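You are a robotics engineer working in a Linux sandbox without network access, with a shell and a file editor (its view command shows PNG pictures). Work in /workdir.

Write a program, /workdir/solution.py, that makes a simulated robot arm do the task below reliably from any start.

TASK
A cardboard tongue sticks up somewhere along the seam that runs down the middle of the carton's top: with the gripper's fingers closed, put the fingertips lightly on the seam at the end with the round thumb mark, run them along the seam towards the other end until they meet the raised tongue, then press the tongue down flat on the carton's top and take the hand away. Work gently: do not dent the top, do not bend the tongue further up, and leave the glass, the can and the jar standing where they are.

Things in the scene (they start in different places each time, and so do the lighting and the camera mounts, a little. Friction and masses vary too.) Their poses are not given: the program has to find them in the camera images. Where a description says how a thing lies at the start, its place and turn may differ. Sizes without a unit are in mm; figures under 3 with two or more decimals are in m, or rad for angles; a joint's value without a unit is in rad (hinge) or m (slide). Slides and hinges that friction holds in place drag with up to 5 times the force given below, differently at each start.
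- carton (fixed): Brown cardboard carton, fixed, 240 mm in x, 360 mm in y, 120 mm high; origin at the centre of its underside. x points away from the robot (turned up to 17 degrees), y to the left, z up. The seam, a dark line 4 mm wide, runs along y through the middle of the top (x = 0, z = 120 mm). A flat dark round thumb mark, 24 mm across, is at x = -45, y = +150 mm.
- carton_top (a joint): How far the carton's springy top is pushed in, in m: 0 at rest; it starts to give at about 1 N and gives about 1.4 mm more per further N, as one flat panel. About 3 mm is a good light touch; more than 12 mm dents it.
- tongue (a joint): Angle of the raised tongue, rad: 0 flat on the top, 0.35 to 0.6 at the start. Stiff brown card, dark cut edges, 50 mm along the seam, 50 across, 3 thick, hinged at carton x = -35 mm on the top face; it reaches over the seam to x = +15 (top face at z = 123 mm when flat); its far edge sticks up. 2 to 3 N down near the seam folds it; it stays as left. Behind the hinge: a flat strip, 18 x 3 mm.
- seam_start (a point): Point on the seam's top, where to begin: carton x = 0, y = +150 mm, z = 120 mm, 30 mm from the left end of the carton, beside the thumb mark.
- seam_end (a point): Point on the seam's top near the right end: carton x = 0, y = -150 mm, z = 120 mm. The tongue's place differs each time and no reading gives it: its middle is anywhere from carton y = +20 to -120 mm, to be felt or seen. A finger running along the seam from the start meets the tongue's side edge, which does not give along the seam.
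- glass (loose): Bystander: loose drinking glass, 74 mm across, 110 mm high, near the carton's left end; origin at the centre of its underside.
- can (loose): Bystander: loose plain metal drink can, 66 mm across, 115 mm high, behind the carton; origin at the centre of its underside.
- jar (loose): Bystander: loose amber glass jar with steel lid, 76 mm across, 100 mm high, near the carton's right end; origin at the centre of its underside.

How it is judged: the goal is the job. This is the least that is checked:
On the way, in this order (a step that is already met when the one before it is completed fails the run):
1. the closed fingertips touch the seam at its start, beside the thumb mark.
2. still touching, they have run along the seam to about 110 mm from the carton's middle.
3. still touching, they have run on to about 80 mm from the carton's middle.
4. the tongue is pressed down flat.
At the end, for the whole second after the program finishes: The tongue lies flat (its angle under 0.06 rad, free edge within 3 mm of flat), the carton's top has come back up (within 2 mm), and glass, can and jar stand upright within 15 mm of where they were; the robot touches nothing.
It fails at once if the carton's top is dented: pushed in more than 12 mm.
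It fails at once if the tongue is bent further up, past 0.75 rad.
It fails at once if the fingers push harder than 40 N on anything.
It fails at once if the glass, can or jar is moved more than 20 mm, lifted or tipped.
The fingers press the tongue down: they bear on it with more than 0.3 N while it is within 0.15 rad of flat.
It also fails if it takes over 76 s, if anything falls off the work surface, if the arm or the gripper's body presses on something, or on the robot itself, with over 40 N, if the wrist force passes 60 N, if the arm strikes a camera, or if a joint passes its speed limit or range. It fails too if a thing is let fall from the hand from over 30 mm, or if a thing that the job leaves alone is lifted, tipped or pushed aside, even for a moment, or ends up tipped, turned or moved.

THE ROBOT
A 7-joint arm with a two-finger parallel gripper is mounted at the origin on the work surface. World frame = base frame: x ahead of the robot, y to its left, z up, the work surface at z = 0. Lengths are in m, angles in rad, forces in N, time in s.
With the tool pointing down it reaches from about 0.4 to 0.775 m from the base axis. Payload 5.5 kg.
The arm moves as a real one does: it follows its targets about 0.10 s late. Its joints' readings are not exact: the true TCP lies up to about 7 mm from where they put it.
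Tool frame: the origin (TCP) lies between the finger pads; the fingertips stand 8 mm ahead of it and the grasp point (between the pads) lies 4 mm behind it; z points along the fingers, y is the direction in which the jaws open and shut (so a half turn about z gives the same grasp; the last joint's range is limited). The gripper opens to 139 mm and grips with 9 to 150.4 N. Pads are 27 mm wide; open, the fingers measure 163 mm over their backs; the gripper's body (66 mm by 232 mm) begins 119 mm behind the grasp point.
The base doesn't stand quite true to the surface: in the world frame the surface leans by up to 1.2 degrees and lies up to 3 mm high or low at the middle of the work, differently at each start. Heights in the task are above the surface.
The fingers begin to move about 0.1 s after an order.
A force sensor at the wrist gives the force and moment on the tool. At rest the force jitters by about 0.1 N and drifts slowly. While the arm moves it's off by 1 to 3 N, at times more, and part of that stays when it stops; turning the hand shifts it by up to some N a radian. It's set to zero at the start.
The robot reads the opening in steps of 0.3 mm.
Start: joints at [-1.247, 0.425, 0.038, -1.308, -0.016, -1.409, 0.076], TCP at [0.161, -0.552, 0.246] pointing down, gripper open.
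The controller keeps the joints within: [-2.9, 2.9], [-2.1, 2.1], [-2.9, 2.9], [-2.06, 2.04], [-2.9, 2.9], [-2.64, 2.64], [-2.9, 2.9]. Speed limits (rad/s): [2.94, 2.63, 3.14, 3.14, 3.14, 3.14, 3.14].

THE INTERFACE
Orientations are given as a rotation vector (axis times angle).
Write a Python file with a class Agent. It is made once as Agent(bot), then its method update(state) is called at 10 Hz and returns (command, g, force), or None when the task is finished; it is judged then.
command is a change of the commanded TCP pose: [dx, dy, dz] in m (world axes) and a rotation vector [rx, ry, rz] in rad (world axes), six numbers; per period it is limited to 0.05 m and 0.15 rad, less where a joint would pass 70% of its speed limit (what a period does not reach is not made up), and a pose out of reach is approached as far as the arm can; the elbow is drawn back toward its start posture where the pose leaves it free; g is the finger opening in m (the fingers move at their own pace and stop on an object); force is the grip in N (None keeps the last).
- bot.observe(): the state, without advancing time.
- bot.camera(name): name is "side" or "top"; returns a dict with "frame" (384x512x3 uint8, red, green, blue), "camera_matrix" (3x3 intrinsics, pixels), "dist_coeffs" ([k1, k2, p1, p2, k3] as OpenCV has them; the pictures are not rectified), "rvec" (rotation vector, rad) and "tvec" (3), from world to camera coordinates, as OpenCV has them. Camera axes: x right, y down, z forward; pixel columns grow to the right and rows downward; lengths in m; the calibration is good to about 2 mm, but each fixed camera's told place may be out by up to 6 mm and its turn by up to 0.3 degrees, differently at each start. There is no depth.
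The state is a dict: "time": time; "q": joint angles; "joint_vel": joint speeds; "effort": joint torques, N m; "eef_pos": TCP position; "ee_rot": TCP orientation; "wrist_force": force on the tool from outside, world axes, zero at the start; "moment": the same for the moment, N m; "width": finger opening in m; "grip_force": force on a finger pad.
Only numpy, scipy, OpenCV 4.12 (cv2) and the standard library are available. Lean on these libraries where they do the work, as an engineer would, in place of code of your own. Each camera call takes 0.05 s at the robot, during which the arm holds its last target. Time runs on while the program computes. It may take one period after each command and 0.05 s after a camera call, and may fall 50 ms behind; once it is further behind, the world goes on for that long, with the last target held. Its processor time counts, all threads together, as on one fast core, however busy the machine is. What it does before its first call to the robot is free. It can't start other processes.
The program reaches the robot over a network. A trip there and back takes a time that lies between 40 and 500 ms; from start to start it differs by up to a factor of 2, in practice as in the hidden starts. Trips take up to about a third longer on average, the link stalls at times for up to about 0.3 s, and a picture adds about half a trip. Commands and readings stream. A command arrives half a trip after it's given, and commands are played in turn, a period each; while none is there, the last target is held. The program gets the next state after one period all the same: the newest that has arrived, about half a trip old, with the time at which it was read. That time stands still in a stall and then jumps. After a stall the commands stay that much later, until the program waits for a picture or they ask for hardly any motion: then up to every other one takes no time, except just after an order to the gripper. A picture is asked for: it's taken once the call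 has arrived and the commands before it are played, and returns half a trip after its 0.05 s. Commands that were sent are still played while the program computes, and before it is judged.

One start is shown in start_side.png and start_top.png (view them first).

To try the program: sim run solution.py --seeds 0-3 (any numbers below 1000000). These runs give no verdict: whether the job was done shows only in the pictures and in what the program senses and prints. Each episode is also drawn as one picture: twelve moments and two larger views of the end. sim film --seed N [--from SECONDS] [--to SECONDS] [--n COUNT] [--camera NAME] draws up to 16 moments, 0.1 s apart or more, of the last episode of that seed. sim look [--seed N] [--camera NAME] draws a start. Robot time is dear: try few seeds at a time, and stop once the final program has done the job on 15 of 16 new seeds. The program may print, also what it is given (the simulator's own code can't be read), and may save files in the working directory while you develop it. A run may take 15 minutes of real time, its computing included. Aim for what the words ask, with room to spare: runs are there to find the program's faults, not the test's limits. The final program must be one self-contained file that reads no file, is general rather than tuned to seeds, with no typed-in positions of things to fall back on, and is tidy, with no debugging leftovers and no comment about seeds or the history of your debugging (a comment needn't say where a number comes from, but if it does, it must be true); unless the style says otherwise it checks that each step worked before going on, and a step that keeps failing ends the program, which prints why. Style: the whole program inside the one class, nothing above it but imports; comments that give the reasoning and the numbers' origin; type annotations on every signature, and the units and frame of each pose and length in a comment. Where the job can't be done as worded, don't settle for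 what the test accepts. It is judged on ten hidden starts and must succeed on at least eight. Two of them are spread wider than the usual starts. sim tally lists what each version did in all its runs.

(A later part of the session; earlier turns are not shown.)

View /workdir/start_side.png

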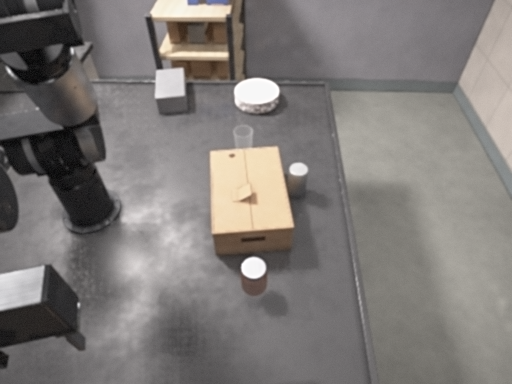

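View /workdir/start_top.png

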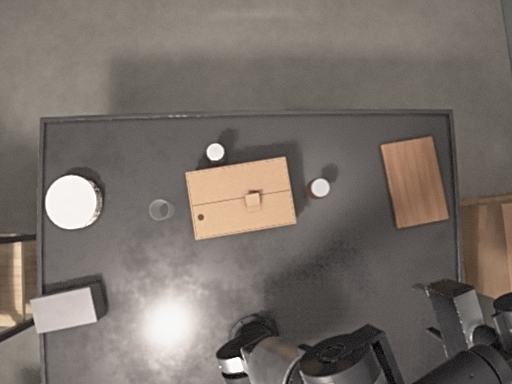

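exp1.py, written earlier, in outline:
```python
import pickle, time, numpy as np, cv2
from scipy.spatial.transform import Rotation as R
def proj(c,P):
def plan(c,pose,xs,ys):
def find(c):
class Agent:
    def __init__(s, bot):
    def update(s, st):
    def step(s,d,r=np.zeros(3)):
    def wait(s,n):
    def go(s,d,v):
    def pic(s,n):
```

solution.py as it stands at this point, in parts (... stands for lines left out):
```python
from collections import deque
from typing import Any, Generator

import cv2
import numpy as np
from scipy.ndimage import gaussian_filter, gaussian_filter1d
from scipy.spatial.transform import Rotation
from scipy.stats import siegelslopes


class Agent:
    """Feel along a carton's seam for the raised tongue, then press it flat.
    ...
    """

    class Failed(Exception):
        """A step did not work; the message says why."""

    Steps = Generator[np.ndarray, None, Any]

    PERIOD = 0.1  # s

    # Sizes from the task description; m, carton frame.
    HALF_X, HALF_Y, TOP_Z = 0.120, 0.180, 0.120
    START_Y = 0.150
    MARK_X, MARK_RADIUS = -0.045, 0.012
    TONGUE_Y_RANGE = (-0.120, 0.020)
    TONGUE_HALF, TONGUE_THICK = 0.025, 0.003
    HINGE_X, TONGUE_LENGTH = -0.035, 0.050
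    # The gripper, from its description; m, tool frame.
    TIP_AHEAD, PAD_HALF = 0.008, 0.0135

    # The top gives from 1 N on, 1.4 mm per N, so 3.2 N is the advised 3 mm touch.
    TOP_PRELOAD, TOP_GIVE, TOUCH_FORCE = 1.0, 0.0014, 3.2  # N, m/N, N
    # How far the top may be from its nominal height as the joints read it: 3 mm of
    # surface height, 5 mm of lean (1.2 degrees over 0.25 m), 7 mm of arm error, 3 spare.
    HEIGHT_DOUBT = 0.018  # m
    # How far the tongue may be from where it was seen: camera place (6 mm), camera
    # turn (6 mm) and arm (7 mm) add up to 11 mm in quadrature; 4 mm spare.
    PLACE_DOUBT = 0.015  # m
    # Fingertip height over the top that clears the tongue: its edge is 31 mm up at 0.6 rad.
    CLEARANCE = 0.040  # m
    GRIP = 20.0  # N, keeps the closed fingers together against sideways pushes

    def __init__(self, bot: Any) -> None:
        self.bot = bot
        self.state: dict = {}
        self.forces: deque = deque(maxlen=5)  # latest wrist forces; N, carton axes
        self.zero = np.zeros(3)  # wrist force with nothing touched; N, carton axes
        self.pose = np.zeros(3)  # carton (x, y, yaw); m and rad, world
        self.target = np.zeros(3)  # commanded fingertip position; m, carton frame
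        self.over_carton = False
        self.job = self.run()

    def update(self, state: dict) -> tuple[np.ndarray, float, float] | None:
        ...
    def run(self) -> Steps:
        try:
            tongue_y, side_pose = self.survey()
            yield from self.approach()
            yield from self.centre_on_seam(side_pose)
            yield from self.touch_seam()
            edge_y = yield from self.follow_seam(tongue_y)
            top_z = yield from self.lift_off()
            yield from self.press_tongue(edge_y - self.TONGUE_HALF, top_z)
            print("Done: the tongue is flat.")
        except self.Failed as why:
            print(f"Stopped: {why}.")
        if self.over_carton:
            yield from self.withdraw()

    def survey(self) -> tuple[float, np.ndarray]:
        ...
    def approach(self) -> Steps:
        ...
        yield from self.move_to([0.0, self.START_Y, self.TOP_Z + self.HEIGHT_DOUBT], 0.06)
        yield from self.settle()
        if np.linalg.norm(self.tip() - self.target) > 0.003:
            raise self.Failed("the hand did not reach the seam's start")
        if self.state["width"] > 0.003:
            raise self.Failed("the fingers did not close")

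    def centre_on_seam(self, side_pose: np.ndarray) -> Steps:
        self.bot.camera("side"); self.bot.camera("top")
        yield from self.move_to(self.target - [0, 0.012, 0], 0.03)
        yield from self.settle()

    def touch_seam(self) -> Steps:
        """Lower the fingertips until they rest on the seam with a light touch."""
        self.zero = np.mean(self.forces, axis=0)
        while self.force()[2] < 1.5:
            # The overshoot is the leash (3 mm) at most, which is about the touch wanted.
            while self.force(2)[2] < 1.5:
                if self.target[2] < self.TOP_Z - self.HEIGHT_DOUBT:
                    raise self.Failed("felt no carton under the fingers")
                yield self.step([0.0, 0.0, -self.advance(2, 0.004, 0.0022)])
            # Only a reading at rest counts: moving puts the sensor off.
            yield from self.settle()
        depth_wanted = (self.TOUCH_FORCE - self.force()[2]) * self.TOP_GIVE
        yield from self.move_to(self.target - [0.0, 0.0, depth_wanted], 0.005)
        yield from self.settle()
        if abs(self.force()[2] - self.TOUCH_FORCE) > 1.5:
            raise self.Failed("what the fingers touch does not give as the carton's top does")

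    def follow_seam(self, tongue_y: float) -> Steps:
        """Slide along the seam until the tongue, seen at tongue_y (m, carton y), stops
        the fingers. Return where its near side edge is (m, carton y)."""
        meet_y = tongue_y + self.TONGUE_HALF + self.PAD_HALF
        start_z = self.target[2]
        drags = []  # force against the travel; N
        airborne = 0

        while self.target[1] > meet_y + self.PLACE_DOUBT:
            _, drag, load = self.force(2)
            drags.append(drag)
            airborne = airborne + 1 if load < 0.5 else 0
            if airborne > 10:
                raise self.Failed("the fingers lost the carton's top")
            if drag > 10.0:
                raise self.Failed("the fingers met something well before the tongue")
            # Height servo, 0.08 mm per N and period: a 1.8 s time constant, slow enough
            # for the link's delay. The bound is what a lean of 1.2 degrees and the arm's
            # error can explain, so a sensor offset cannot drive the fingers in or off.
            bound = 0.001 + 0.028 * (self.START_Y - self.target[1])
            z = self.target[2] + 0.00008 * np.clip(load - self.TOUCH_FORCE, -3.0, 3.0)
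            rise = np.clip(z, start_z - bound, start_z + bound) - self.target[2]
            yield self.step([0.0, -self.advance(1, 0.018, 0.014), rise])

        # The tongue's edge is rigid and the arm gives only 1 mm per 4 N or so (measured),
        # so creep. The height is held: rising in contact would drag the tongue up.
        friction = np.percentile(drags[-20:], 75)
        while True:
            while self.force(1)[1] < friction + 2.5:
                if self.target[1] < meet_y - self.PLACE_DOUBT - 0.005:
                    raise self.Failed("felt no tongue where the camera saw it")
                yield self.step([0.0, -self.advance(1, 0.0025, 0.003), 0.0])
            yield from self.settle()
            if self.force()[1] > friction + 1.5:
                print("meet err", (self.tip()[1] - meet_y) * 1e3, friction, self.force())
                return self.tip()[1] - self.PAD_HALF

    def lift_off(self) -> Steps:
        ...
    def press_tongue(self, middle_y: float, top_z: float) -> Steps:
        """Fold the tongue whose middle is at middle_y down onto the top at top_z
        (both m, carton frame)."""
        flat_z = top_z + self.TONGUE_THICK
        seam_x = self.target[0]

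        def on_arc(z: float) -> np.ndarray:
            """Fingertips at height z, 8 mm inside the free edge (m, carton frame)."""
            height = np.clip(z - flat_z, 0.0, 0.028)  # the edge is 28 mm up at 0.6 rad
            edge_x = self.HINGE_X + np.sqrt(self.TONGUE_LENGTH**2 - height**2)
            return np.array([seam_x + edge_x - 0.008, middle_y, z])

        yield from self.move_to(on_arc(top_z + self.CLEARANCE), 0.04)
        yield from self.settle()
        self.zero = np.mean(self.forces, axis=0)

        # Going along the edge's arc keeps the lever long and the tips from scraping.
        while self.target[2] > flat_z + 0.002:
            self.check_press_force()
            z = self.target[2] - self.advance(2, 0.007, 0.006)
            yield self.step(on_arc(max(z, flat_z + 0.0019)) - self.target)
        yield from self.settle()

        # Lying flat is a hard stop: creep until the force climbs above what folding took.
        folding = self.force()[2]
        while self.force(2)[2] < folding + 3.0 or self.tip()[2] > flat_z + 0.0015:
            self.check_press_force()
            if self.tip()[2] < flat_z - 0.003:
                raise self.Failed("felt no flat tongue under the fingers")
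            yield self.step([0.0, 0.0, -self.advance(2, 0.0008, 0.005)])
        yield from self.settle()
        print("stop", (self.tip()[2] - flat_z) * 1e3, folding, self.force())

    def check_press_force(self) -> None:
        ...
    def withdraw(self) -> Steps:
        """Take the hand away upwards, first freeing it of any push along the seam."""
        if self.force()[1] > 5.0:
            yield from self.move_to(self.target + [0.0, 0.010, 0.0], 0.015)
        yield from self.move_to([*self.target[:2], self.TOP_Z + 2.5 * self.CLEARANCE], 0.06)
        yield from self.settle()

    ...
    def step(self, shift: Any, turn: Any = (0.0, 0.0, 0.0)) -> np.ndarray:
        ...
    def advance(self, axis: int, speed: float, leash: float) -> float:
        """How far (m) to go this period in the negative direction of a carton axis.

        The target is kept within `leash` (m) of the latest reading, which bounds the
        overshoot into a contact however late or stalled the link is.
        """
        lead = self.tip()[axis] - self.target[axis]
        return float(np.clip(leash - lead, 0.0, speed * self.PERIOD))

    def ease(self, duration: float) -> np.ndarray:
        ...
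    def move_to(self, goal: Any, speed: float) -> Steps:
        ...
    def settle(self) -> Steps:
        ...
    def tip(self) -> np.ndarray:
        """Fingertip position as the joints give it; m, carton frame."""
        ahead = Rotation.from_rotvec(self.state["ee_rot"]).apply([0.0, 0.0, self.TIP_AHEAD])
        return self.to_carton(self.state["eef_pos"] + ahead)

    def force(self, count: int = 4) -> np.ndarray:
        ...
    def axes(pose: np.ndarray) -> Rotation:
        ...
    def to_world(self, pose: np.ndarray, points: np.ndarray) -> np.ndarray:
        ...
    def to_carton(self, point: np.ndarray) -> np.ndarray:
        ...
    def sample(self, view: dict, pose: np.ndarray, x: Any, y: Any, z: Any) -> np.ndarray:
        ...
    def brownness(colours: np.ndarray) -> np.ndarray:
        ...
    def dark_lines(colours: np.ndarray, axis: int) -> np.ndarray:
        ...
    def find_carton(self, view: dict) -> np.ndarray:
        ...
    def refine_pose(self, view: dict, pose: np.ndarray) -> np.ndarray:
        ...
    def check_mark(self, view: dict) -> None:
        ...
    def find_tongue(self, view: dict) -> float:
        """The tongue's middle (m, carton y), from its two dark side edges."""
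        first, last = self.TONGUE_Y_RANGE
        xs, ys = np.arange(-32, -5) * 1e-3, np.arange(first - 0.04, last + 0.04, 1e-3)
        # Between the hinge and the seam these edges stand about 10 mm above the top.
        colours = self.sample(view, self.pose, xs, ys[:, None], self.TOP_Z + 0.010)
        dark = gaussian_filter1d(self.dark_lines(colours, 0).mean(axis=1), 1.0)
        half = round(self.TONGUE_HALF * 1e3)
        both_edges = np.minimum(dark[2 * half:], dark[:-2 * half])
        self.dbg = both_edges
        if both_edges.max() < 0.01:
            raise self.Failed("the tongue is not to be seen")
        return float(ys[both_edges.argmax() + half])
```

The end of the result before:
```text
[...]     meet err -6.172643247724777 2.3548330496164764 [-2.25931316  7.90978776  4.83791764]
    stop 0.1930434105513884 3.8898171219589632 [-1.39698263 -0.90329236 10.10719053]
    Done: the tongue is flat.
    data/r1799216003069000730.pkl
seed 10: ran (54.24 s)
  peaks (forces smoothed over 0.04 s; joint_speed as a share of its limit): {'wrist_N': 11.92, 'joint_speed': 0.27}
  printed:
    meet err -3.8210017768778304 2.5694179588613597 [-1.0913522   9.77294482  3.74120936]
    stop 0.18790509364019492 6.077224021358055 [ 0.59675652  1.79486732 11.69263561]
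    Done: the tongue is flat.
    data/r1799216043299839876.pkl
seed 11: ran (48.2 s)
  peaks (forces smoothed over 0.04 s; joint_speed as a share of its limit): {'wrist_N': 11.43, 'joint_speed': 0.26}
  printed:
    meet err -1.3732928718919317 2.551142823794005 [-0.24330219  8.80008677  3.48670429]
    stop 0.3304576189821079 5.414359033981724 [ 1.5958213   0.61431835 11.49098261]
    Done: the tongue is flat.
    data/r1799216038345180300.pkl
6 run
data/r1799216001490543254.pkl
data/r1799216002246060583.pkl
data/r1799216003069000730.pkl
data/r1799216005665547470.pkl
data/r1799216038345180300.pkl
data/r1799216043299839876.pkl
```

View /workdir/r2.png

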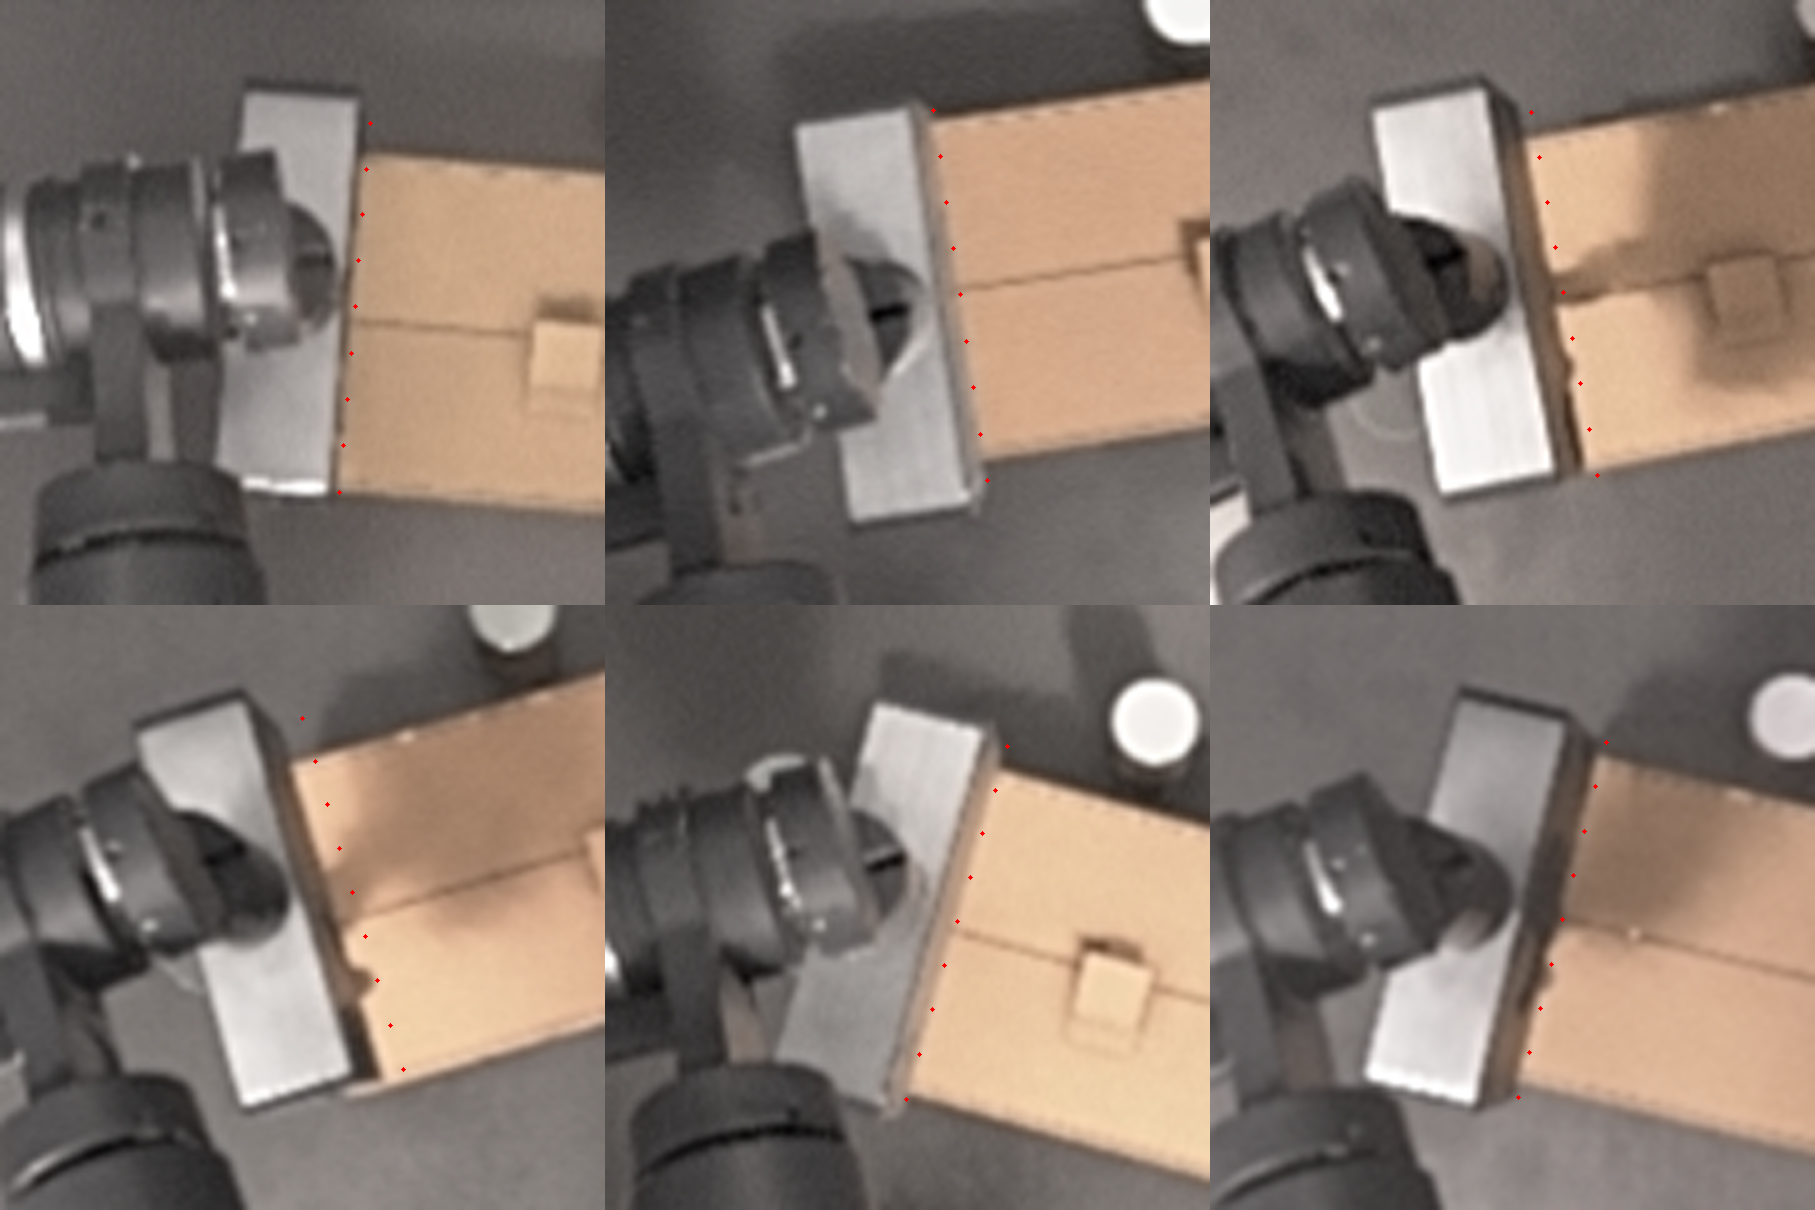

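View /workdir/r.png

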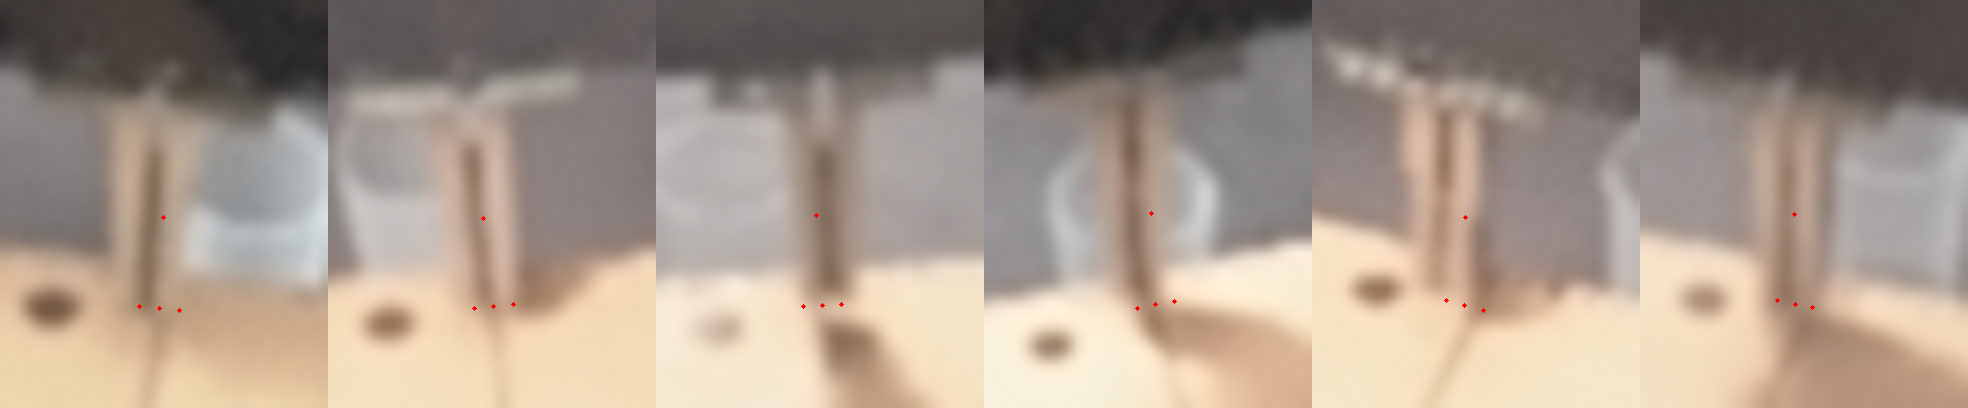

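```bash
cd /workdir; cat > hv.py <<'E'
import pickle,glob,sys,numpy as np,cv2
from scipy.ndimage import gaussian_filter1d as g
from scipy.spatial.transform import Rotation
from solution import Agent
np.set_printoptions(suppress=True,linewidth=220)
for f in sorted(glob.glob('data/r*.pkl'))+sorted(glob.glob('old/r*.pkl')):
    d=pickle.load(open(f,'rb')); a=Agent(None); a.pose=d['pose']; sp=a.refine_pose(d['side'],a.pose)
    ty=a.find_tongue(d['top']); m=[l for l in d['log'] if l[0]=='follow_seam/settle']
    me=(m[-1][3][1]-ty-.0385)*1e3 if m else np.nan
    n,c,st=d['pics'][3 if 'data' in f else 4]; a.state=st; tip=a.tip(); out=[]
    if 'data' in f:
      xs=np.arange(-90,91,3)*1e-3; ys=np.arange(-30,31)*1e-3
      col=a.sample(c,a.pose,tip[0]+xs,tip[1]-.033+ys[:,None],tip[2]+.131)
      for ft in (col[...,0],col[...,0]-col[...,2],2*col[...,0]-col[...,2]):
        p=g(np.median(ft,axis=1),1.5,order=1); out.append((round(ys[p.argmin()]*1e3),round(-p.min(),1)))
    print(f[-12:],'meet %.1f'%me,[(int(u),float(round(v))) for u,v in out])
    n,c,st=d['pics'][2]; a.state=st; tip=a.tip()
    xs=np.arange(-30,31)*1e-3; zs=np.arange(15,75,2)*1e-3
    col=a.sample(c,sp,tip[0]+xs,tip[1]-.0135,tip[2]+zs[:,None]).mean(0)
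    gr=col.mean(1); br=col[:,0]-col[:,2]
    print('   ',gr[::2].round().astype(int)); print('   ',br[::2].round().astype(int))
    k=6; r=(np.minimum(gr[2*k:],gr[:-2*k])/gr[k:-k]-1); w=np.minimum(br[2*k:],br[:-2*k]); print('   ',xs[k+r.argmax()],r.max().round(2),xs[k+(r*w.clip(0)).argmax()],(r*w.clip(0)).max().round(1))
E
python3 hv.py
```

```text
90543254.pkl meet -3.2 [(2, 11.0), (4, 3.0), (2, 14.0)]
    [128 126 125 127 130 142 155 164 168 163 150 130 114 112 126 145 158 166 169 174 179 181 182 180 177 173 170 167 165 164 164]
    [16 18 20 24 28 34 39 42 45 46 46 46 45 44 43 42 41 38 35 30 24 19 15 10  7  5  4  4  3  3  3]
    -0.005 0.39 -0.005 16.1
46060583.pkl meet -2.6 [(2, 8.0), (3, 3.0), (2, 11.0)]
    [192 192 192 192 192 191 190 189 187 183 178 166 150 136 135 148 167 181 186 181 170 155 142 134 131 131 132 133 134 134 134]
    [16 17 19 21 24 27 31 36 40 43 46 47 48 48 48 48 48 47 45 43 40 36 33 29 26 24 22 21 20 20 20]
    -0.003 0.3 -0.003 13.7
69000730.pkl meet -6.2 [(6, 20.0), (7, 2.0), (6, 23.0)]
    [185 184 183 184 185 185 185 184 183 179 171 162 154 146 137 124 113 109 113 124 135 143 150 155 160 165 168 168 168 168 169]
    [11 11 12 12 12 14 15 17 20 23 26 30 33 35 36 37 38 38 38 37 36 35 33 30 27 24 21 19 17 15 14]
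    0.004 0.25 0.004 8.9
65547470.pkl meet -15.6 [(14, 22.0), (12, 3.0), (14, 25.0)]
    [182 178 175 173 172 170 166 162 154 142 127 116 117 130 145 158 165 170 172 174 177 180 184 188 194 197 195 187 174 161 150]
    [ 7  9 13 17 21 27 32 36 40 42 44 45 45 44 43 41 38 34 29 24 18 14 10  7  5  4  4  4  4  4  5]
    -0.007 0.29 -0.007 12.1
45180300.pkl meet -1.4 [(2, 7.0), (12, 3.0), (13, 9.0)]
    [158 161 165 171 178 182 181 174 161 149 145 152 165 177 181 176 164 149 135 129 129 133 138 142 144 145 146 146 146 147 148]
    [36 39 43 47 50 53 55 57 58 58 58 58 58 57 55 52 48 45 40 37 33 31 29 27 27 26 26 26 26 27 27]
    -0.01 0.21 -0.01 11.6
99839876.pkl meet -3.8 [(4, 13.0), (3, 2.0), (4, 15.0)]
    [160 159 158 158 158 160 163 167 168 167 159 149 136 128 131 142 154 162 162 156 148 141 141 150 162 170 175 174 173 171 170]
    [19 21 23 25 28 31 34 38 41 43 44 45 45 45 45 45 44 43 41 38 35 30 27 23 20 18 15 15 13 13 13]
    -0.003 0.2 -0.004 8.9
11522107.pkl meet nan []
    [182 178 175 173 172 170 166 162 154 142 127 116 117 130 145 158 165 170 172 174 177 180 184 188 194 197 195 187 174 161 150]
    [ 7  9 13 17 21 27 32 36 40 42 44 45 45 44 43 41 38 34 29 24 18 14 10  7  5  4  4  4  4  4  5]
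    -0.007 0.29 -0.007 12.1
88775796.pkl meet -6.7 []
    [185 185 186 188 189 190 190 189 186 179 169 155 144 133 121 108  98  98 107 119 126 130 129 127 131 142 163 181 197 205 208]
    [18 18 19 19 20 21 23 26 28 31 34 37 39 41 41 42 42 42 42 42 41 40 38 35 32 29 25 22 19 17 16]
    0.003 0.27 0.003 11.2
71465793.pkl meet -6.3 []
    [204 203 202 201 201 200 198 196 192 187 181 175 168 157 140 121 111 117 134 151 160 159 148 130 112 103 109 128 151 167 176]
    [18 19 19 20 22 24 27 31 36 40 45 49 52 53 54 54 54 54 54 53 52 50 46 43 38 33 29 26 24 22 21]
    0.02 0.44 0.002 18.9
```

```bash
cd /workdir; python3 - <<'E'
s=open('solution.py').read()
def rep(a,b):
    global s
    assert s.count(a)==1,a
    s=s.replace(a,b)
def between(a,b,new):
    global s
    i=s.index(a); j=s.index(b,i); s=s[:i]+new+s[j:]
rep("import gaussian_filter, gaussian_filter1d","import gaussian_filter1d")
rep("    PERIOD = 0.1  # s\n","    PERIOD = 0.1  # s\n    DEADLINE = 71.0  # s, leaves time to withdraw within the 76 s allowed\n")
between("    # The gripper, from its","\n    # The top gives",'''    # The gripper; m. Sizes from its description, heights counted up from the fingertips.
    TIP_AHEAD, PAD_HALF, BODY_HALF = 0.008, 0.0135, 0.033
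    BODY_BOTTOM, BODY_TOP = 0.131, 0.211  # the top is estimated from top-camera pictures
''')
between("    # How far the tongue may be","    # Fingertip height over",'''    # How far the tongue may be from where it was seen, once the hand has been located in
    # the same camera: two pixels of the top camera.
    PLACE_DOUBT = 0.007  # m
''')
rep('''        self.over_carton = False
''','''        self.hand_error = np.zeros(3)  # fingertips as seen less as read; m, carton axes
        self.over_carton = False
''')
rep('''            yield from self.press_tongue(edge_y - self.TONGUE_HALF, top_z)
''','''            yield from self.press_tongue(edge_y - self.TONGUE_HALF, top_z)
''')
between("    def centre_on_seam","    def follow_seam",'''    def centre_on_seam(self, side_pose: np.ndarray) -> Steps:
        """Put the hovering fingertips over the seam's start by sight.

        Camera and arm errors together can reach 15 mm, enough to land on the carton's
        rigid rim. Seeing hand and carton in the same camera cancels both. side_pose is
        the carton's pose (world) in the side camera.
        """
        for _ in range(4):
            along = self.see_body(self.bot.camera("top"))
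            across = self.see_finger_gap(self.bot.camera("side"), side_pose, along)
            error = np.array([across, along, 0.0])
            self.hand_error = self.hand_error + error
            self.target = self.target + error
            yield from self.move_to([0.0, self.START_Y, self.target[2]], 0.025)
            yield from self.settle()
            if np.linalg.norm(error) < 0.003:
                return
        raise self.Failed("the cameras do not show the fingers over the seam's start")

    def touch_seam(self) -> Steps:
        """Lower the fingertips until they rest on the seam with a light touch."""
        self.zero = np.mean(self.forces, axis=0)
        felt = 1.5  # N, just over the top's preload and well over the sensor's jitter
        while self.force()[2] < felt:
            # The 2.2 mm leash limits the overshoot to about the depth of touch wanted.
            while self.force(2)[2] < felt:
                if self.target[2] < self.TOP_Z - self.HEIGHT_DOUBT:
                    raise self.Failed("felt no carton under the fingers")
                yield self.step([0.0, 0.0, -self.advance(2, 0.004, 0.0022)])
            # Only a reading at rest counts: moving puts the sensor off.
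            yield from self.settle()
        if self.force()[2] > 2.5 * self.TOUCH_FORCE:
            raise self.Failed("what the fingers touch does not give as the carton's top does")
        deeper = (self.TOUCH_FORCE - self.force()[2]) * self.TOP_GIVE
        yield from self.move_to(self.target - [0.0, 0.0, deeper], 0.005)
        yield from self.settle()
        if abs(self.force()[2] - self.TOUCH_FORCE) > 2.0:
            raise self.Failed("could not settle to a light touch on the seam")

''')
rep('''            if drag > 10.0:
                raise self.Failed("the fingers met something well before the tongue")
''','''            if drag > 10.0:  # far more than friction: the tongue has come early
                break
''')
rep('''                print("meet err", (self.tip()[1] - meet_y) * 1e3, friction, self.force())
''','')
rep('''        print("stop", (self.tip()[2] - flat_z) * 1e3, folding, self.force())
''','''        if self.force()[2] < 1.0:
            raise self.Failed("the fingers do not bear on the tongue")
''')
rep("meet_y - self.PLACE_DOUBT - 0.005","meet_y - 2 * self.PLACE_DOUBT")
rep('''        seam_x = self.target[0]

''','''
''')
rep("seam_x + edge_x","edge_x")
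between('''        """Take the hand away''','''        yield from self.move_to([*self.target[:2], self.TOP_Z + 2.5''','''        """Take the hand away, straight up."""
''')
rep('''        lead = self.tip()[axis]''','''        if self.state["time"] > self.DEADLINE:
            raise self.Failed("time is running out")
        lead = self.tip()[axis]''')
rep('''as the joints give it; m, carton frame."""''','''from the joints, corrected by sight; m, carton frame."""''')
rep('''self.state["eef_pos"] + ahead)''','''self.state["eef_pos"] + ahead) + self.hand_error''')
rep("        self.dbg = both_edges\n","")
s+='''
    def see_body(self, view: dict) -> float:
        """How much further along carton y (m) the hand is than believed, from the
        outline of the gripper's body against the carton in the top camera."""
        x, y, z = self.tip()
        edge_y = y - self.BODY_HALF
        camera = -Rotation.from_rotvec(view["rvec"]).inv().apply(view["tvec"])
        # Seen aslant, the outline is the bottom edge of the body's side, which mirrors
        # the carton's colour but is darker. From straight above it is the top face,
        # which is as bright as the carton but grey. 30 mm shows a pixel of the side.
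        aslant = edge_y - self.to_carton(camera)[1] > 0.030
        height = self.BODY_BOTTOM if aslant else self.BODY_TOP
        xs, ys = np.arange(-75, 76, 3) * 1e-3, np.arange(-25, 25.1, 0.5) * 1e-3
        colours = self.sample(view, self.pose, x + xs, edge_y + ys[:, None], z + height)
        cardboard = colours[..., 0] if aslant else self.brownness(colours)
        slope = gaussian_filter1d(np.median(cardboard, axis=1), 3.0, order=1)
        return float(ys[slope.argmin()])

    def see_finger_gap(self, view: dict, pose: np.ndarray, along: float) -> float:
        """How much further along carton x (m) the hand is than believed, from the dark
        line between the closed fingers in the side camera. `pose` is the carton's in
        that camera (world), `along` the hand's known error in carton y (m)."""
        x, y, z = self.tip()
        xs, zs = np.arange(-24, 25) * 1e-3, np.arange(15, 75, 2) * 1e-3
        face_y = y + along - self.PAD_HALF
        colours = self.sample(view, pose, x + xs, face_y, z + zs[:, None]).mean(axis=0)
        # The middle of each finger lies 6 mm beside the gap, brighter than it and brown
        # from the carton that it mirrors. Dark outer edges have grey table on one side.
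        side = 6
        grey, brown = colours.mean(axis=1) + 1.0, self.brownness(colours)
        contrast = np.minimum(grey[2 * side:], grey[:-2 * side]) / grey[side:-side] - 1.0
        flanks = np.minimum(brown[2 * side:], brown[:-2 * side]).clip(5.0)
        return float(xs[side + np.argmax(contrast * flanks**2)])
'''
open('solution.py','w').write(s)
w=open('wrap.txt').read()
w=w.replace("    def update(self, st):","""    def see_body(self,v):
        r=super().see_body(v); print('  along %.1f'%(r*1e3),end=''); return r
    def see_finger_gap(self,*a):
        r=super().see_finger_gap(*a); print(' across %.1f'%(r*1e3)); return r
    def follow_seam(self,ty):
        f=self.force()[2]; r=yield from super().follow_seam(ty); print('tongue %.0f touch %.1f meet err %.1f F'%(ty*1e3,f,(r-ty-.025)*1e3),self.force().round(1)); return r
    def press_tongue(self,y,z):
        yield from super().press_tongue(y,z); print('top %.1f stop err %.1f F'%(z*1e3,(self.tip()[2]-z-.003)*1e3),self.force().round(1))
    def update(self, st):""")
open('wrap.txt','w').write(w)
E
mv data/r* old/; cat solution.py wrap.txt > dbg.py; sim run dbg.py --seeds 0,1,11,3,4,7 | grep -v drawn
```

```text
seed 0: ran (48.1 s, 0.26 s of it while the program computed)
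  peaks (forces smoothed over 0.04 s; joint_speed as a share of its limit): {'wrist_N': 13.55, 'joint_speed': 0.24}
  printed:
      along 6.0 across -1.0
      along 0.5 across 0.0
    tongue 5 touch 3.1 meet err 0.1 F [-0.6  9.6  4.5]
    top 123.5 stop err -0.2 F [ 2.1  2.2 13.2]
    Done: the tongue is flat.
    data/r1799216214651271637.pkl
seed 1: ran (52.52 s, 0.27 s of it while the program computed)
  peaks (forces smoothed over 0.04 s; joint_speed as a share of its limit): {'wrist_N': 10.33, 'joint_speed': 0.21}
  printed:
      along 13.5 across -4.0
      along 0.5 across 0.0
    tongue -62 touch 3.4 meet err -1.6 F [-1.1  8.5  5.9]
    top 121.1 stop err 0.4 F [0.2 3.1 9.6]
    Done: the tongue is flat.
    data/r1799216220083797256.pkl
seed 11: ran (47.64 s, 0.28 s of it while the program computed)
  peaks (forces smoothed over 0.04 s; joint_speed as a share of its limit): {'wrist_N': 10.4, 'joint_speed': 0.26}
  printed:
      along 1.5 across -12.0
      along 0.0 across 1.0
    tongue 10 touch 3.4 meet err -0.1 F [-1.   9.   3.5]
    top 118.5 stop err 0.6 F [ 0.7 -0.8 10.5]
    Done: the tongue is flat.
    data/r1799216215662878416.pkl
seed 3: ran (53.48 s, 0.22 s of it while the program computed)
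  peaks (forces smoothed over 0.04 s; joint_speed as a share of its limit): {'wrist_N': 10.93, 'joint_speed': 0.25}
  printed:
      along 1.0 across -4.0
      along 0.5 across 1.0
    tongue -61 touch 3.1 meet err 1.3 F [-0.8  9.2  4.8]
    top 117.3 stop err 0.3 F [ 0.6  0.4 10.7]
    Done: the tongue is flat.
    data/r1799216217375083972.pkl
seed 4: ran (49.49 s)
  peaks (forces smoothed over 0.04 s; joint_speed as a share of its limit): {'wrist_N': 10.18, 'joint_speed': 0.27}
  printed:
      along 2.5 across -8.0
      along 0.0 across 0.0
    tongue -68 touch 3.3 meet err -1.0 F [-1.   8.6  4.1]
    top 125.4 stop err 0.7 F [-1.1 -0.8 10.1]
    Done: the tongue is flat.
    data/r1799216246331468302.pkl
seed 7: ran (48.34 s)
  peaks (forces smoothed over 0.04 s; joint_speed as a share of its limit): {'wrist_N': 14.99, 'joint_speed': 0.25}
  printed:
      along 1.0 across -5.0
      along 0.5 across 0.0
    tongue 1 touch 3.4 meet err -0.4 F [-0.7  8.5  3.8]
    top 123.2 stop err -0.7 F [ 2.3  2.3 14.4]
    Done: the tongue is flat.
    data/r1799216246087805168.pkl
6 run
```

```bash
cd /workdir; cat > chk.py <<'E'
import pickle,glob,sys,numpy as np,cv2
from solution import Agent
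from exp1 import proj
cols=[]
def crop(c,uv,w,h,k): return cv2.resize(cv2.getRectSubPix(c['frame'],(w,h),tuple(uv)),None,fx=k,fy=k,interpolation=cv2.INTER_CUBIC)[:,:,::-1]
for f in sorted(glob.glob('data/r*.pkl')):
    d=pickle.load(open(f,'rb')); a=Agent(None); a.pose=d['pose']; sp=a.refine_pose(d['side'],a.pose); ty=a.find_tongue(d['top'])
    L=[l for l in d['log'] if l[0]=='follow_seam']; F=np.array([l[4] for l in L]); ok=np.array([l[3][1] for l in L])>L[-1][3][1]+2
    T={}
    for l in d['log']: T.setdefault(l[0].split('/')[0],l[1])
    tz=[l[4][2] for l in d['log'] if l[0].startswith('touch')]
    print(f[-10:],'touch max %.1f slide Fz %.1f..%.1f Fy max %.1f'%(max(tz),F[ok,2].min(),F[ok,2].max(),F[ok,1].max()),'end',d['log'][-1][4].round(1),[round(v) for v in T.values()])
    uv=proj(d['side'],a.to_world(sp,[-.01,ty,.125]))[0]
    end=d['pics'][-2][1]; hov=d['pics'][-3][1]
    c=proj(d['side'],a.to_world(sp,[0,0,.08]))[0]
    df=dict(frame=cv2.addWeighted(d['side']['frame'],.5,255-end['frame'],.5,0))
    cols.append(np.vstack([crop(hov,proj(hov,a.to_world(sp,[-.01,.13,.14]))[0],48,44,5),crop(d['side'],uv,48,32,5),crop(end,uv,48,32,5),crop(df,c,240,240,1)]))
n=min(8,len(cols))
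while len(cols)%n: cols.append(cols[0]*0)
cv2.imwrite('r.png',np.vstack([np.hstack(cols[i:i+n]) for i in range(0,len(cols),n)]))
E
python3 chk.py; ls -t pics | head -3
```

View /workdir/r.png

```bash
cd /workdir; sed -n 1,260p solution.py
```

```text
film_28_11.png
film_28_7.png
film_28_4.png
Traceback (most recent call last):
  File "/workdir/chk.py", line 8, in <module>
    L=[l for l in d['log'] if l[0]=='follow_seam']; F=np.array([l[4] for l in L]); ok=np.array([l[3][1] for l in L])>L[-1][3][1]+2
                                                                                                                     ~^^^^
IndexError: list index out of range
```

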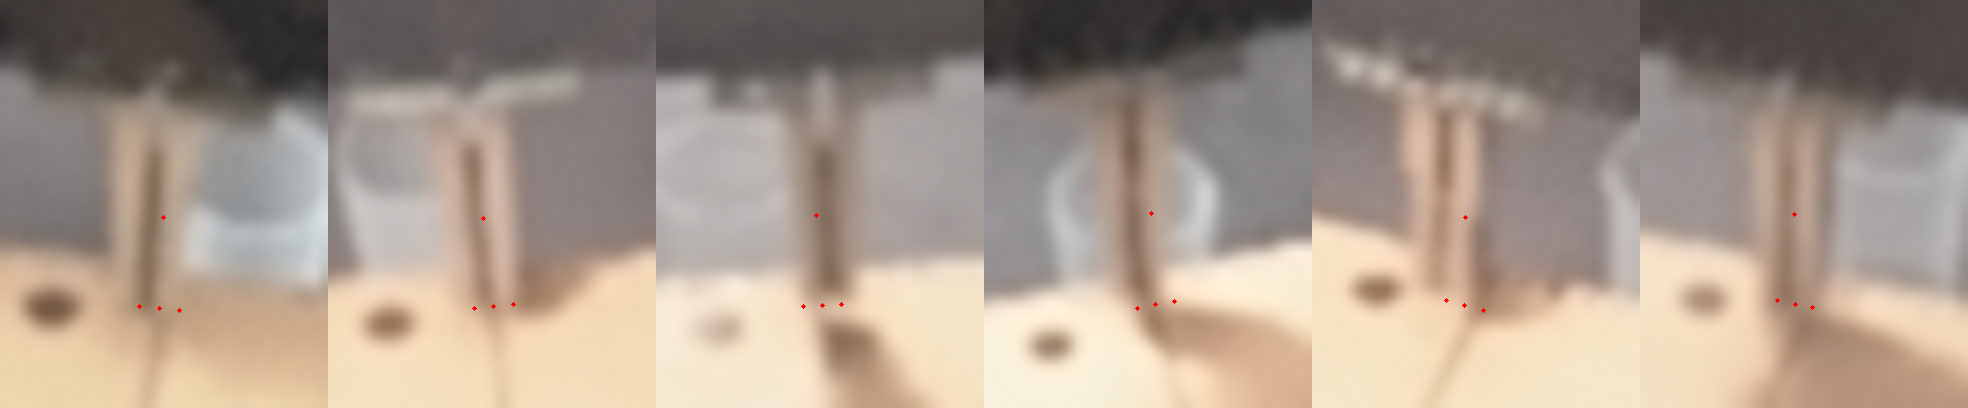

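```text
from collections import deque
from typing import Any, Generator

import cv2
import numpy as np
from scipy.ndimage import gaussian_filter1d
from scipy.spatial.transform import Rotation
from scipy.stats import siegelslopes


class Agent:
    """Feel along a carton's seam for the raised tongue, then press it flat.

    Units: m, rad, N, s. "World" is the robot's base frame. "Carton" is the frame
    of the carton as the top camera sees it: x across the seam, y along it towards
    the thumb mark, z equal to world z. A pose (x, y, yaw) places it in the world.

    The job is a generator that yields one TCP increment per control period.
    """

    class Failed(Exception):
        """A step did not work; the message says why."""

    Steps = Generator[np.ndarray, None, Any]

    PERIOD = 0.1  # s
    DEADLINE = 71.0  # s, leaves time to withdraw within the 76 s allowed

    # Sizes from the task description; m, carton frame.
    HALF_X, HALF_Y, TOP_Z = 0.120, 0.180, 0.120
    START_Y = 0.150
    MARK_X, MARK_RADIUS = -0.045, 0.012
    TONGUE_Y_RANGE = (-0.120, 0.020)
    TONGUE_HALF, TONGUE_THICK = 0.025, 0.003
    HINGE_X, TONGUE_LENGTH = -0.035, 0.050
    # The gripper; m. Sizes from its description, heights counted up from the fingertips.
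    TIP_AHEAD, PAD_HALF, BODY_HALF = 0.008, 0.0135, 0.033
    BODY_BOTTOM, BODY_TOP = 0.131, 0.211  # the top is estimated from top-camera pictures

    # The top gives from 1 N on, 1.4 mm per N, so 3.2 N is the advised 3 mm touch.
    TOP_PRELOAD, TOP_GIVE, TOUCH_FORCE = 1.0, 0.0014, 3.2  # N, m/N, N
    # How far the top may be from its nominal height as the joints read it: 3 mm of
    # surface height, 5 mm of lean (1.2 degrees over 0.25 m), 7 mm of arm error, 3 spare.
    HEIGHT_DOUBT = 0.018  # m
    # How far the tongue may be from where it was seen, once the hand has been located in
    # the same camera: two pixels of the top camera.
    PLACE_DOUBT = 0.007  # m
    # Fingertip height over the top that clears the tongue: its edge is 31 mm up at 0.6 rad.
    CLEARANCE = 0.040  # m
    GRIP = 20.0  # N, keeps the closed fingers together against sideways pushes

    def __init__(self, bot: Any) -> None:
        self.bot = bot
        self.state: dict = {}
        self.forces: deque = deque(maxlen=5)  # latest wrist forces; N, carton axes
        self.zero = np.zeros(3)  # wrist force with nothing touched; N, carton axes
        self.pose = np.zeros(3)  # carton (x, y, yaw); m and rad, world
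        self.target = np.zeros(3)  # commanded fingertip position; m, carton frame
        self.hand_error = np.zeros(3)  # fingertips as seen less as read; m, carton axes
        self.over_carton = False
        self.job = self.run()

    def update(self, state: dict) -> tuple[np.ndarray, float, float] | None:
        self.state = state
        self.forces.append(self.axes(self.pose).inv().apply(state["wrist_force"]))
        command = next(self.job, None)
        return None if command is None else (command, 0.0, self.GRIP)

    # ------------------------------------------------------------------ the job

    def run(self) -> Steps:
        try:
            tongue_y, side_pose = self.survey()
            yield from self.approach()
            yield from self.centre_on_seam(side_pose)
            yield from self.touch_seam()
            edge_y = yield from self.follow_seam(tongue_y)
            top_z = yield from self.lift_off()
            yield from self.press_tongue(edge_y - self.TONGUE_HALF, top_z)
            print("Done: the tongue is flat.")
        except self.Failed as why:
            print(f"Stopped: {why}.")
        if self.over_carton:
            yield from self.withdraw()

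    def survey(self) -> tuple[float, np.ndarray]:
        """Set the carton's pose. Return the tongue's middle (m, carton y) and the
        carton's pose (world) as the side camera has it."""
        for attempts_left in (2, 1, 0):
            try:
                top = self.bot.camera("top")
                self.pose = self.refine_pose(top, self.find_carton(top))
                self.check_mark(top)
                return self.find_tongue(top), self.refine_pose(self.bot.camera("side"), self.pose)
            except self.Failed:
                if not attempts_left:
                    raise

    def approach(self) -> Steps:
        """Swing round the base to above the seam's start, closing the fingers on the way."""
        # Jaws across the seam: the wide gripper body then leaves the side camera a
        # view of the fingers, and of the dark gap between them.
        upright = Rotation.from_euler("xz", [np.pi, self.pose[2] - np.pi / 2])
        turn = (upright * Rotation.from_rotvec(self.state["ee_rot"]).inv()).as_rotvec()
        self.target = self.tip()
        above = np.array([0.0, self.START_Y, self.TOP_Z + 2 * self.CLEARANCE])
        # Interpolating (radius, bearing, height) keeps the hand within its reach.
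        start, end = (
            np.array([np.hypot(x, y), np.arctan2(y, x), z])
            for x, y, z in self.to_world(self.pose, np.array([self.target, above]))
        )
        shares = self.ease(4.0)
        for share, gain in zip(shares, np.diff(shares, prepend=0.0)):
            radius, bearing, z = start + share * (end - start)
            world = np.array([radius * np.cos(bearing), radius * np.sin(bearing), z])
            yield self.step(self.to_carton(world) - self.target, turn * gain)
        self.over_carton = True
        yield from self.move_to([0.0, self.START_Y, self.TOP_Z + self.HEIGHT_DOUBT], 0.06)
        yield from self.settle()
        if np.linalg.norm(self.tip() - self.target) > 0.003:
            raise self.Failed("the hand did not reach the seam's start")
        if self.state["width"] > 0.003:
            raise self.Failed("the fingers did not close")

    def centre_on_seam(self, side_pose: np.ndarray) -> Steps:
        """Put the hovering fingertips over the seam's start by sight.

        Camera and arm errors together can reach 15 mm, enough to land on the carton's
        rigid rim. Seeing hand and carton in the same camera cancels both. side_pose is
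        the carton's pose (world) in the side camera.
        """
        for _ in range(4):
            along = self.see_body(self.bot.camera("top"))
            across = self.see_finger_gap(self.bot.camera("side"), side_pose, along)
            error = np.array([across, along, 0.0])
            self.hand_error = self.hand_error + error
            self.target = self.target + error
            yield from self.move_to([0.0, self.START_Y, self.target[2]], 0.025)
            yield from self.settle()
            if np.linalg.norm(error) < 0.003:
                return
        raise self.Failed("the cameras do not show the fingers over the seam's start")

    def touch_seam(self) -> Steps:
        """Lower the fingertips until they rest on the seam with a light touch."""
        self.zero = np.mean(self.forces, axis=0)
        felt = 1.5  # N, just over the top's preload and well over the sensor's jitter
        while self.force()[2] < felt:
            # The 2.2 mm leash limits the overshoot to about the depth of touch wanted.
            while self.force(2)[2] < felt:
                if self.target[2] < self.TOP_Z - self.HEIGHT_DOUBT:
                    raise self.Failed("felt no carton under the fingers")
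                yield self.step([0.0, 0.0, -self.advance(2, 0.004, 0.0022)])
            # Only a reading at rest counts: moving puts the sensor off.
            yield from self.settle()
        if self.force()[2] > 2.5 * self.TOUCH_FORCE:
            raise self.Failed("what the fingers touch does not give as the carton's top does")
        deeper = (self.TOUCH_FORCE - self.force()[2]) * self.TOP_GIVE
        yield from self.move_to(self.target - [0.0, 0.0, deeper], 0.005)
        yield from self.settle()
        if abs(self.force()[2] - self.TOUCH_FORCE) > 2.0:
            raise self.Failed("could not settle to a light touch on the seam")

    def follow_seam(self, tongue_y: float) -> Steps:
        """Slide along the seam until the tongue, seen at tongue_y (m, carton y), stops
        the fingers. Return where its near side edge is (m, carton y)."""
        meet_y = tongue_y + self.TONGUE_HALF + self.PAD_HALF
        start_z = self.target[2]
        drags = []  # force against the travel; N
        airborne = 0

        while self.target[1] > meet_y + self.PLACE_DOUBT:
            _, drag, load = self.force(2)
            drags.append(drag)
            airborne = airborne + 1 if load < 0.5 else 0
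            if airborne > 10:
                raise self.Failed("the fingers lost the carton's top")
            if drag > 10.0:  # far more than friction: the tongue has come early
                break
            # Height servo, 0.08 mm per N and period: a 1.8 s time constant, slow enough
            # for the link's delay. The bound is what a lean of 1.2 degrees and the arm's
            # error can explain, so a sensor offset cannot drive the fingers in or off.
            bound = 0.001 + 0.028 * (self.START_Y - self.target[1])
            z = self.target[2] + 0.00008 * np.clip(load - self.TOUCH_FORCE, -3.0, 3.0)
            rise = np.clip(z, start_z - bound, start_z + bound) - self.target[2]
            yield self.step([0.0, -self.advance(1, 0.018, 0.014), rise])

        # The tongue's edge is rigid and the arm gives only 1 mm per 4 N or so (measured),
        # so creep. The height is held: rising in contact would drag the tongue up.
        friction = np.percentile(drags[-20:], 75)
        while True:
            while self.force(1)[1] < friction + 2.5:
                if self.target[1] < meet_y - 2 * self.PLACE_DOUBT:
                    raise self.Failed("felt no tongue where the camera saw it")
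                yield self.step([0.0, -self.advance(1, 0.0025, 0.003), 0.0])
            yield from self.settle()
            if self.force()[1] > friction + 1.5:
                return self.tip()[1] - self.PAD_HALF

    def lift_off(self) -> Steps:
        """Back away from the tongue and rise over it. Return the height of the
        unloaded top (m, carton z), from the load that the rise takes off."""
        yield from self.move_to(self.target + [0.0, 0.010, 0.0], 0.015)
        yield from self.settle()
        pressed_z, pressed_force = self.tip()[2], self.force()[2]
        yield from self.move_to(self.target + [0.0, 0.0, 0.010], 0.015)
        yield from self.settle()
        load = pressed_force - self.force()[2]
        if load < 0.5:
            raise self.Failed("the fingers were not on the carton's top at the tongue")
        top_z = pressed_z + max(load - self.TOP_PRELOAD, 0.0) * self.TOP_GIVE
        yield from self.move_to([*self.target[:2], top_z + self.CLEARANCE], 0.04)
        return top_z

    def press_tongue(self, middle_y: float, top_z: float) -> Steps:
        """Fold the tongue whose middle is at middle_y down onto the top at top_z
        (both m, carton frame)."""
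        flat_z = top_z + self.TONGUE_THICK

        def on_arc(z: float) -> np.ndarray:
            """Fingertips at height z, 8 mm inside the free edge (m, carton frame)."""
            height = np.clip(z - flat_z, 0.0, 0.028)  # the edge is 28 mm up at 0.6 rad
            edge_x = self.HINGE_X + np.sqrt(self.TONGUE_LENGTH**2 - height**2)
            return np.array([edge_x - 0.008, middle_y, z])

        yield from self.move_to(on_arc(top_z + self.CLEARANCE), 0.04)
        yield from self.settle()
        self.zero = np.mean(self.forces, axis=0)

        # Going along the edge's arc keeps the lever long and the tips from scraping.
        while self.target[2] > flat_z + 0.002:
            self.check_press_force()
            z = self.target[2] - self.advance(2, 0.007, 0.006)
            yield self.step(on_arc(max(z, flat_z + 0.0019)) - self.target)
        yield from self.settle()

        # Lying flat is a hard stop: creep until the force climbs above what folding took.
        folding = self.force()[2]
        while self.force(2)[2] < folding + 3.0 or self.tip()[2] > flat_z + 0.0015:
            self.check_press_force()
            if self.tip()[2] < flat_z - 0.003:
                raise self.Failed("felt no flat tongue under the fingers")
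            yield self.step([0.0, 0.0, -self.advance(2, 0.0008, 0.005)])
        yield from self.settle()
        if self.force()[2] < 1.0:
            raise self.Failed("the fingers do not bear on the tongue")

    def check_press_force(self) -> None:
        # Folding takes up to 15 N (five times 3 N); well over that, something is wrong.
        if self.force(1)[2] > 24.0:
            raise self.Failed("the tongue does not fold flat")

    def withdraw(self) -> Steps:
        """Take the hand away, straight up."""
        yield from self.move_to([*self.target[:2], self.TOP_Z + 2.5 * self.CLEARANCE], 0.06)
        yield from self.settle()

    # ------------------------------------------------------------------- motion

    def step(self, shift: Any, turn: Any = (0.0, 0.0, 0.0)) -> np.ndarray:
```

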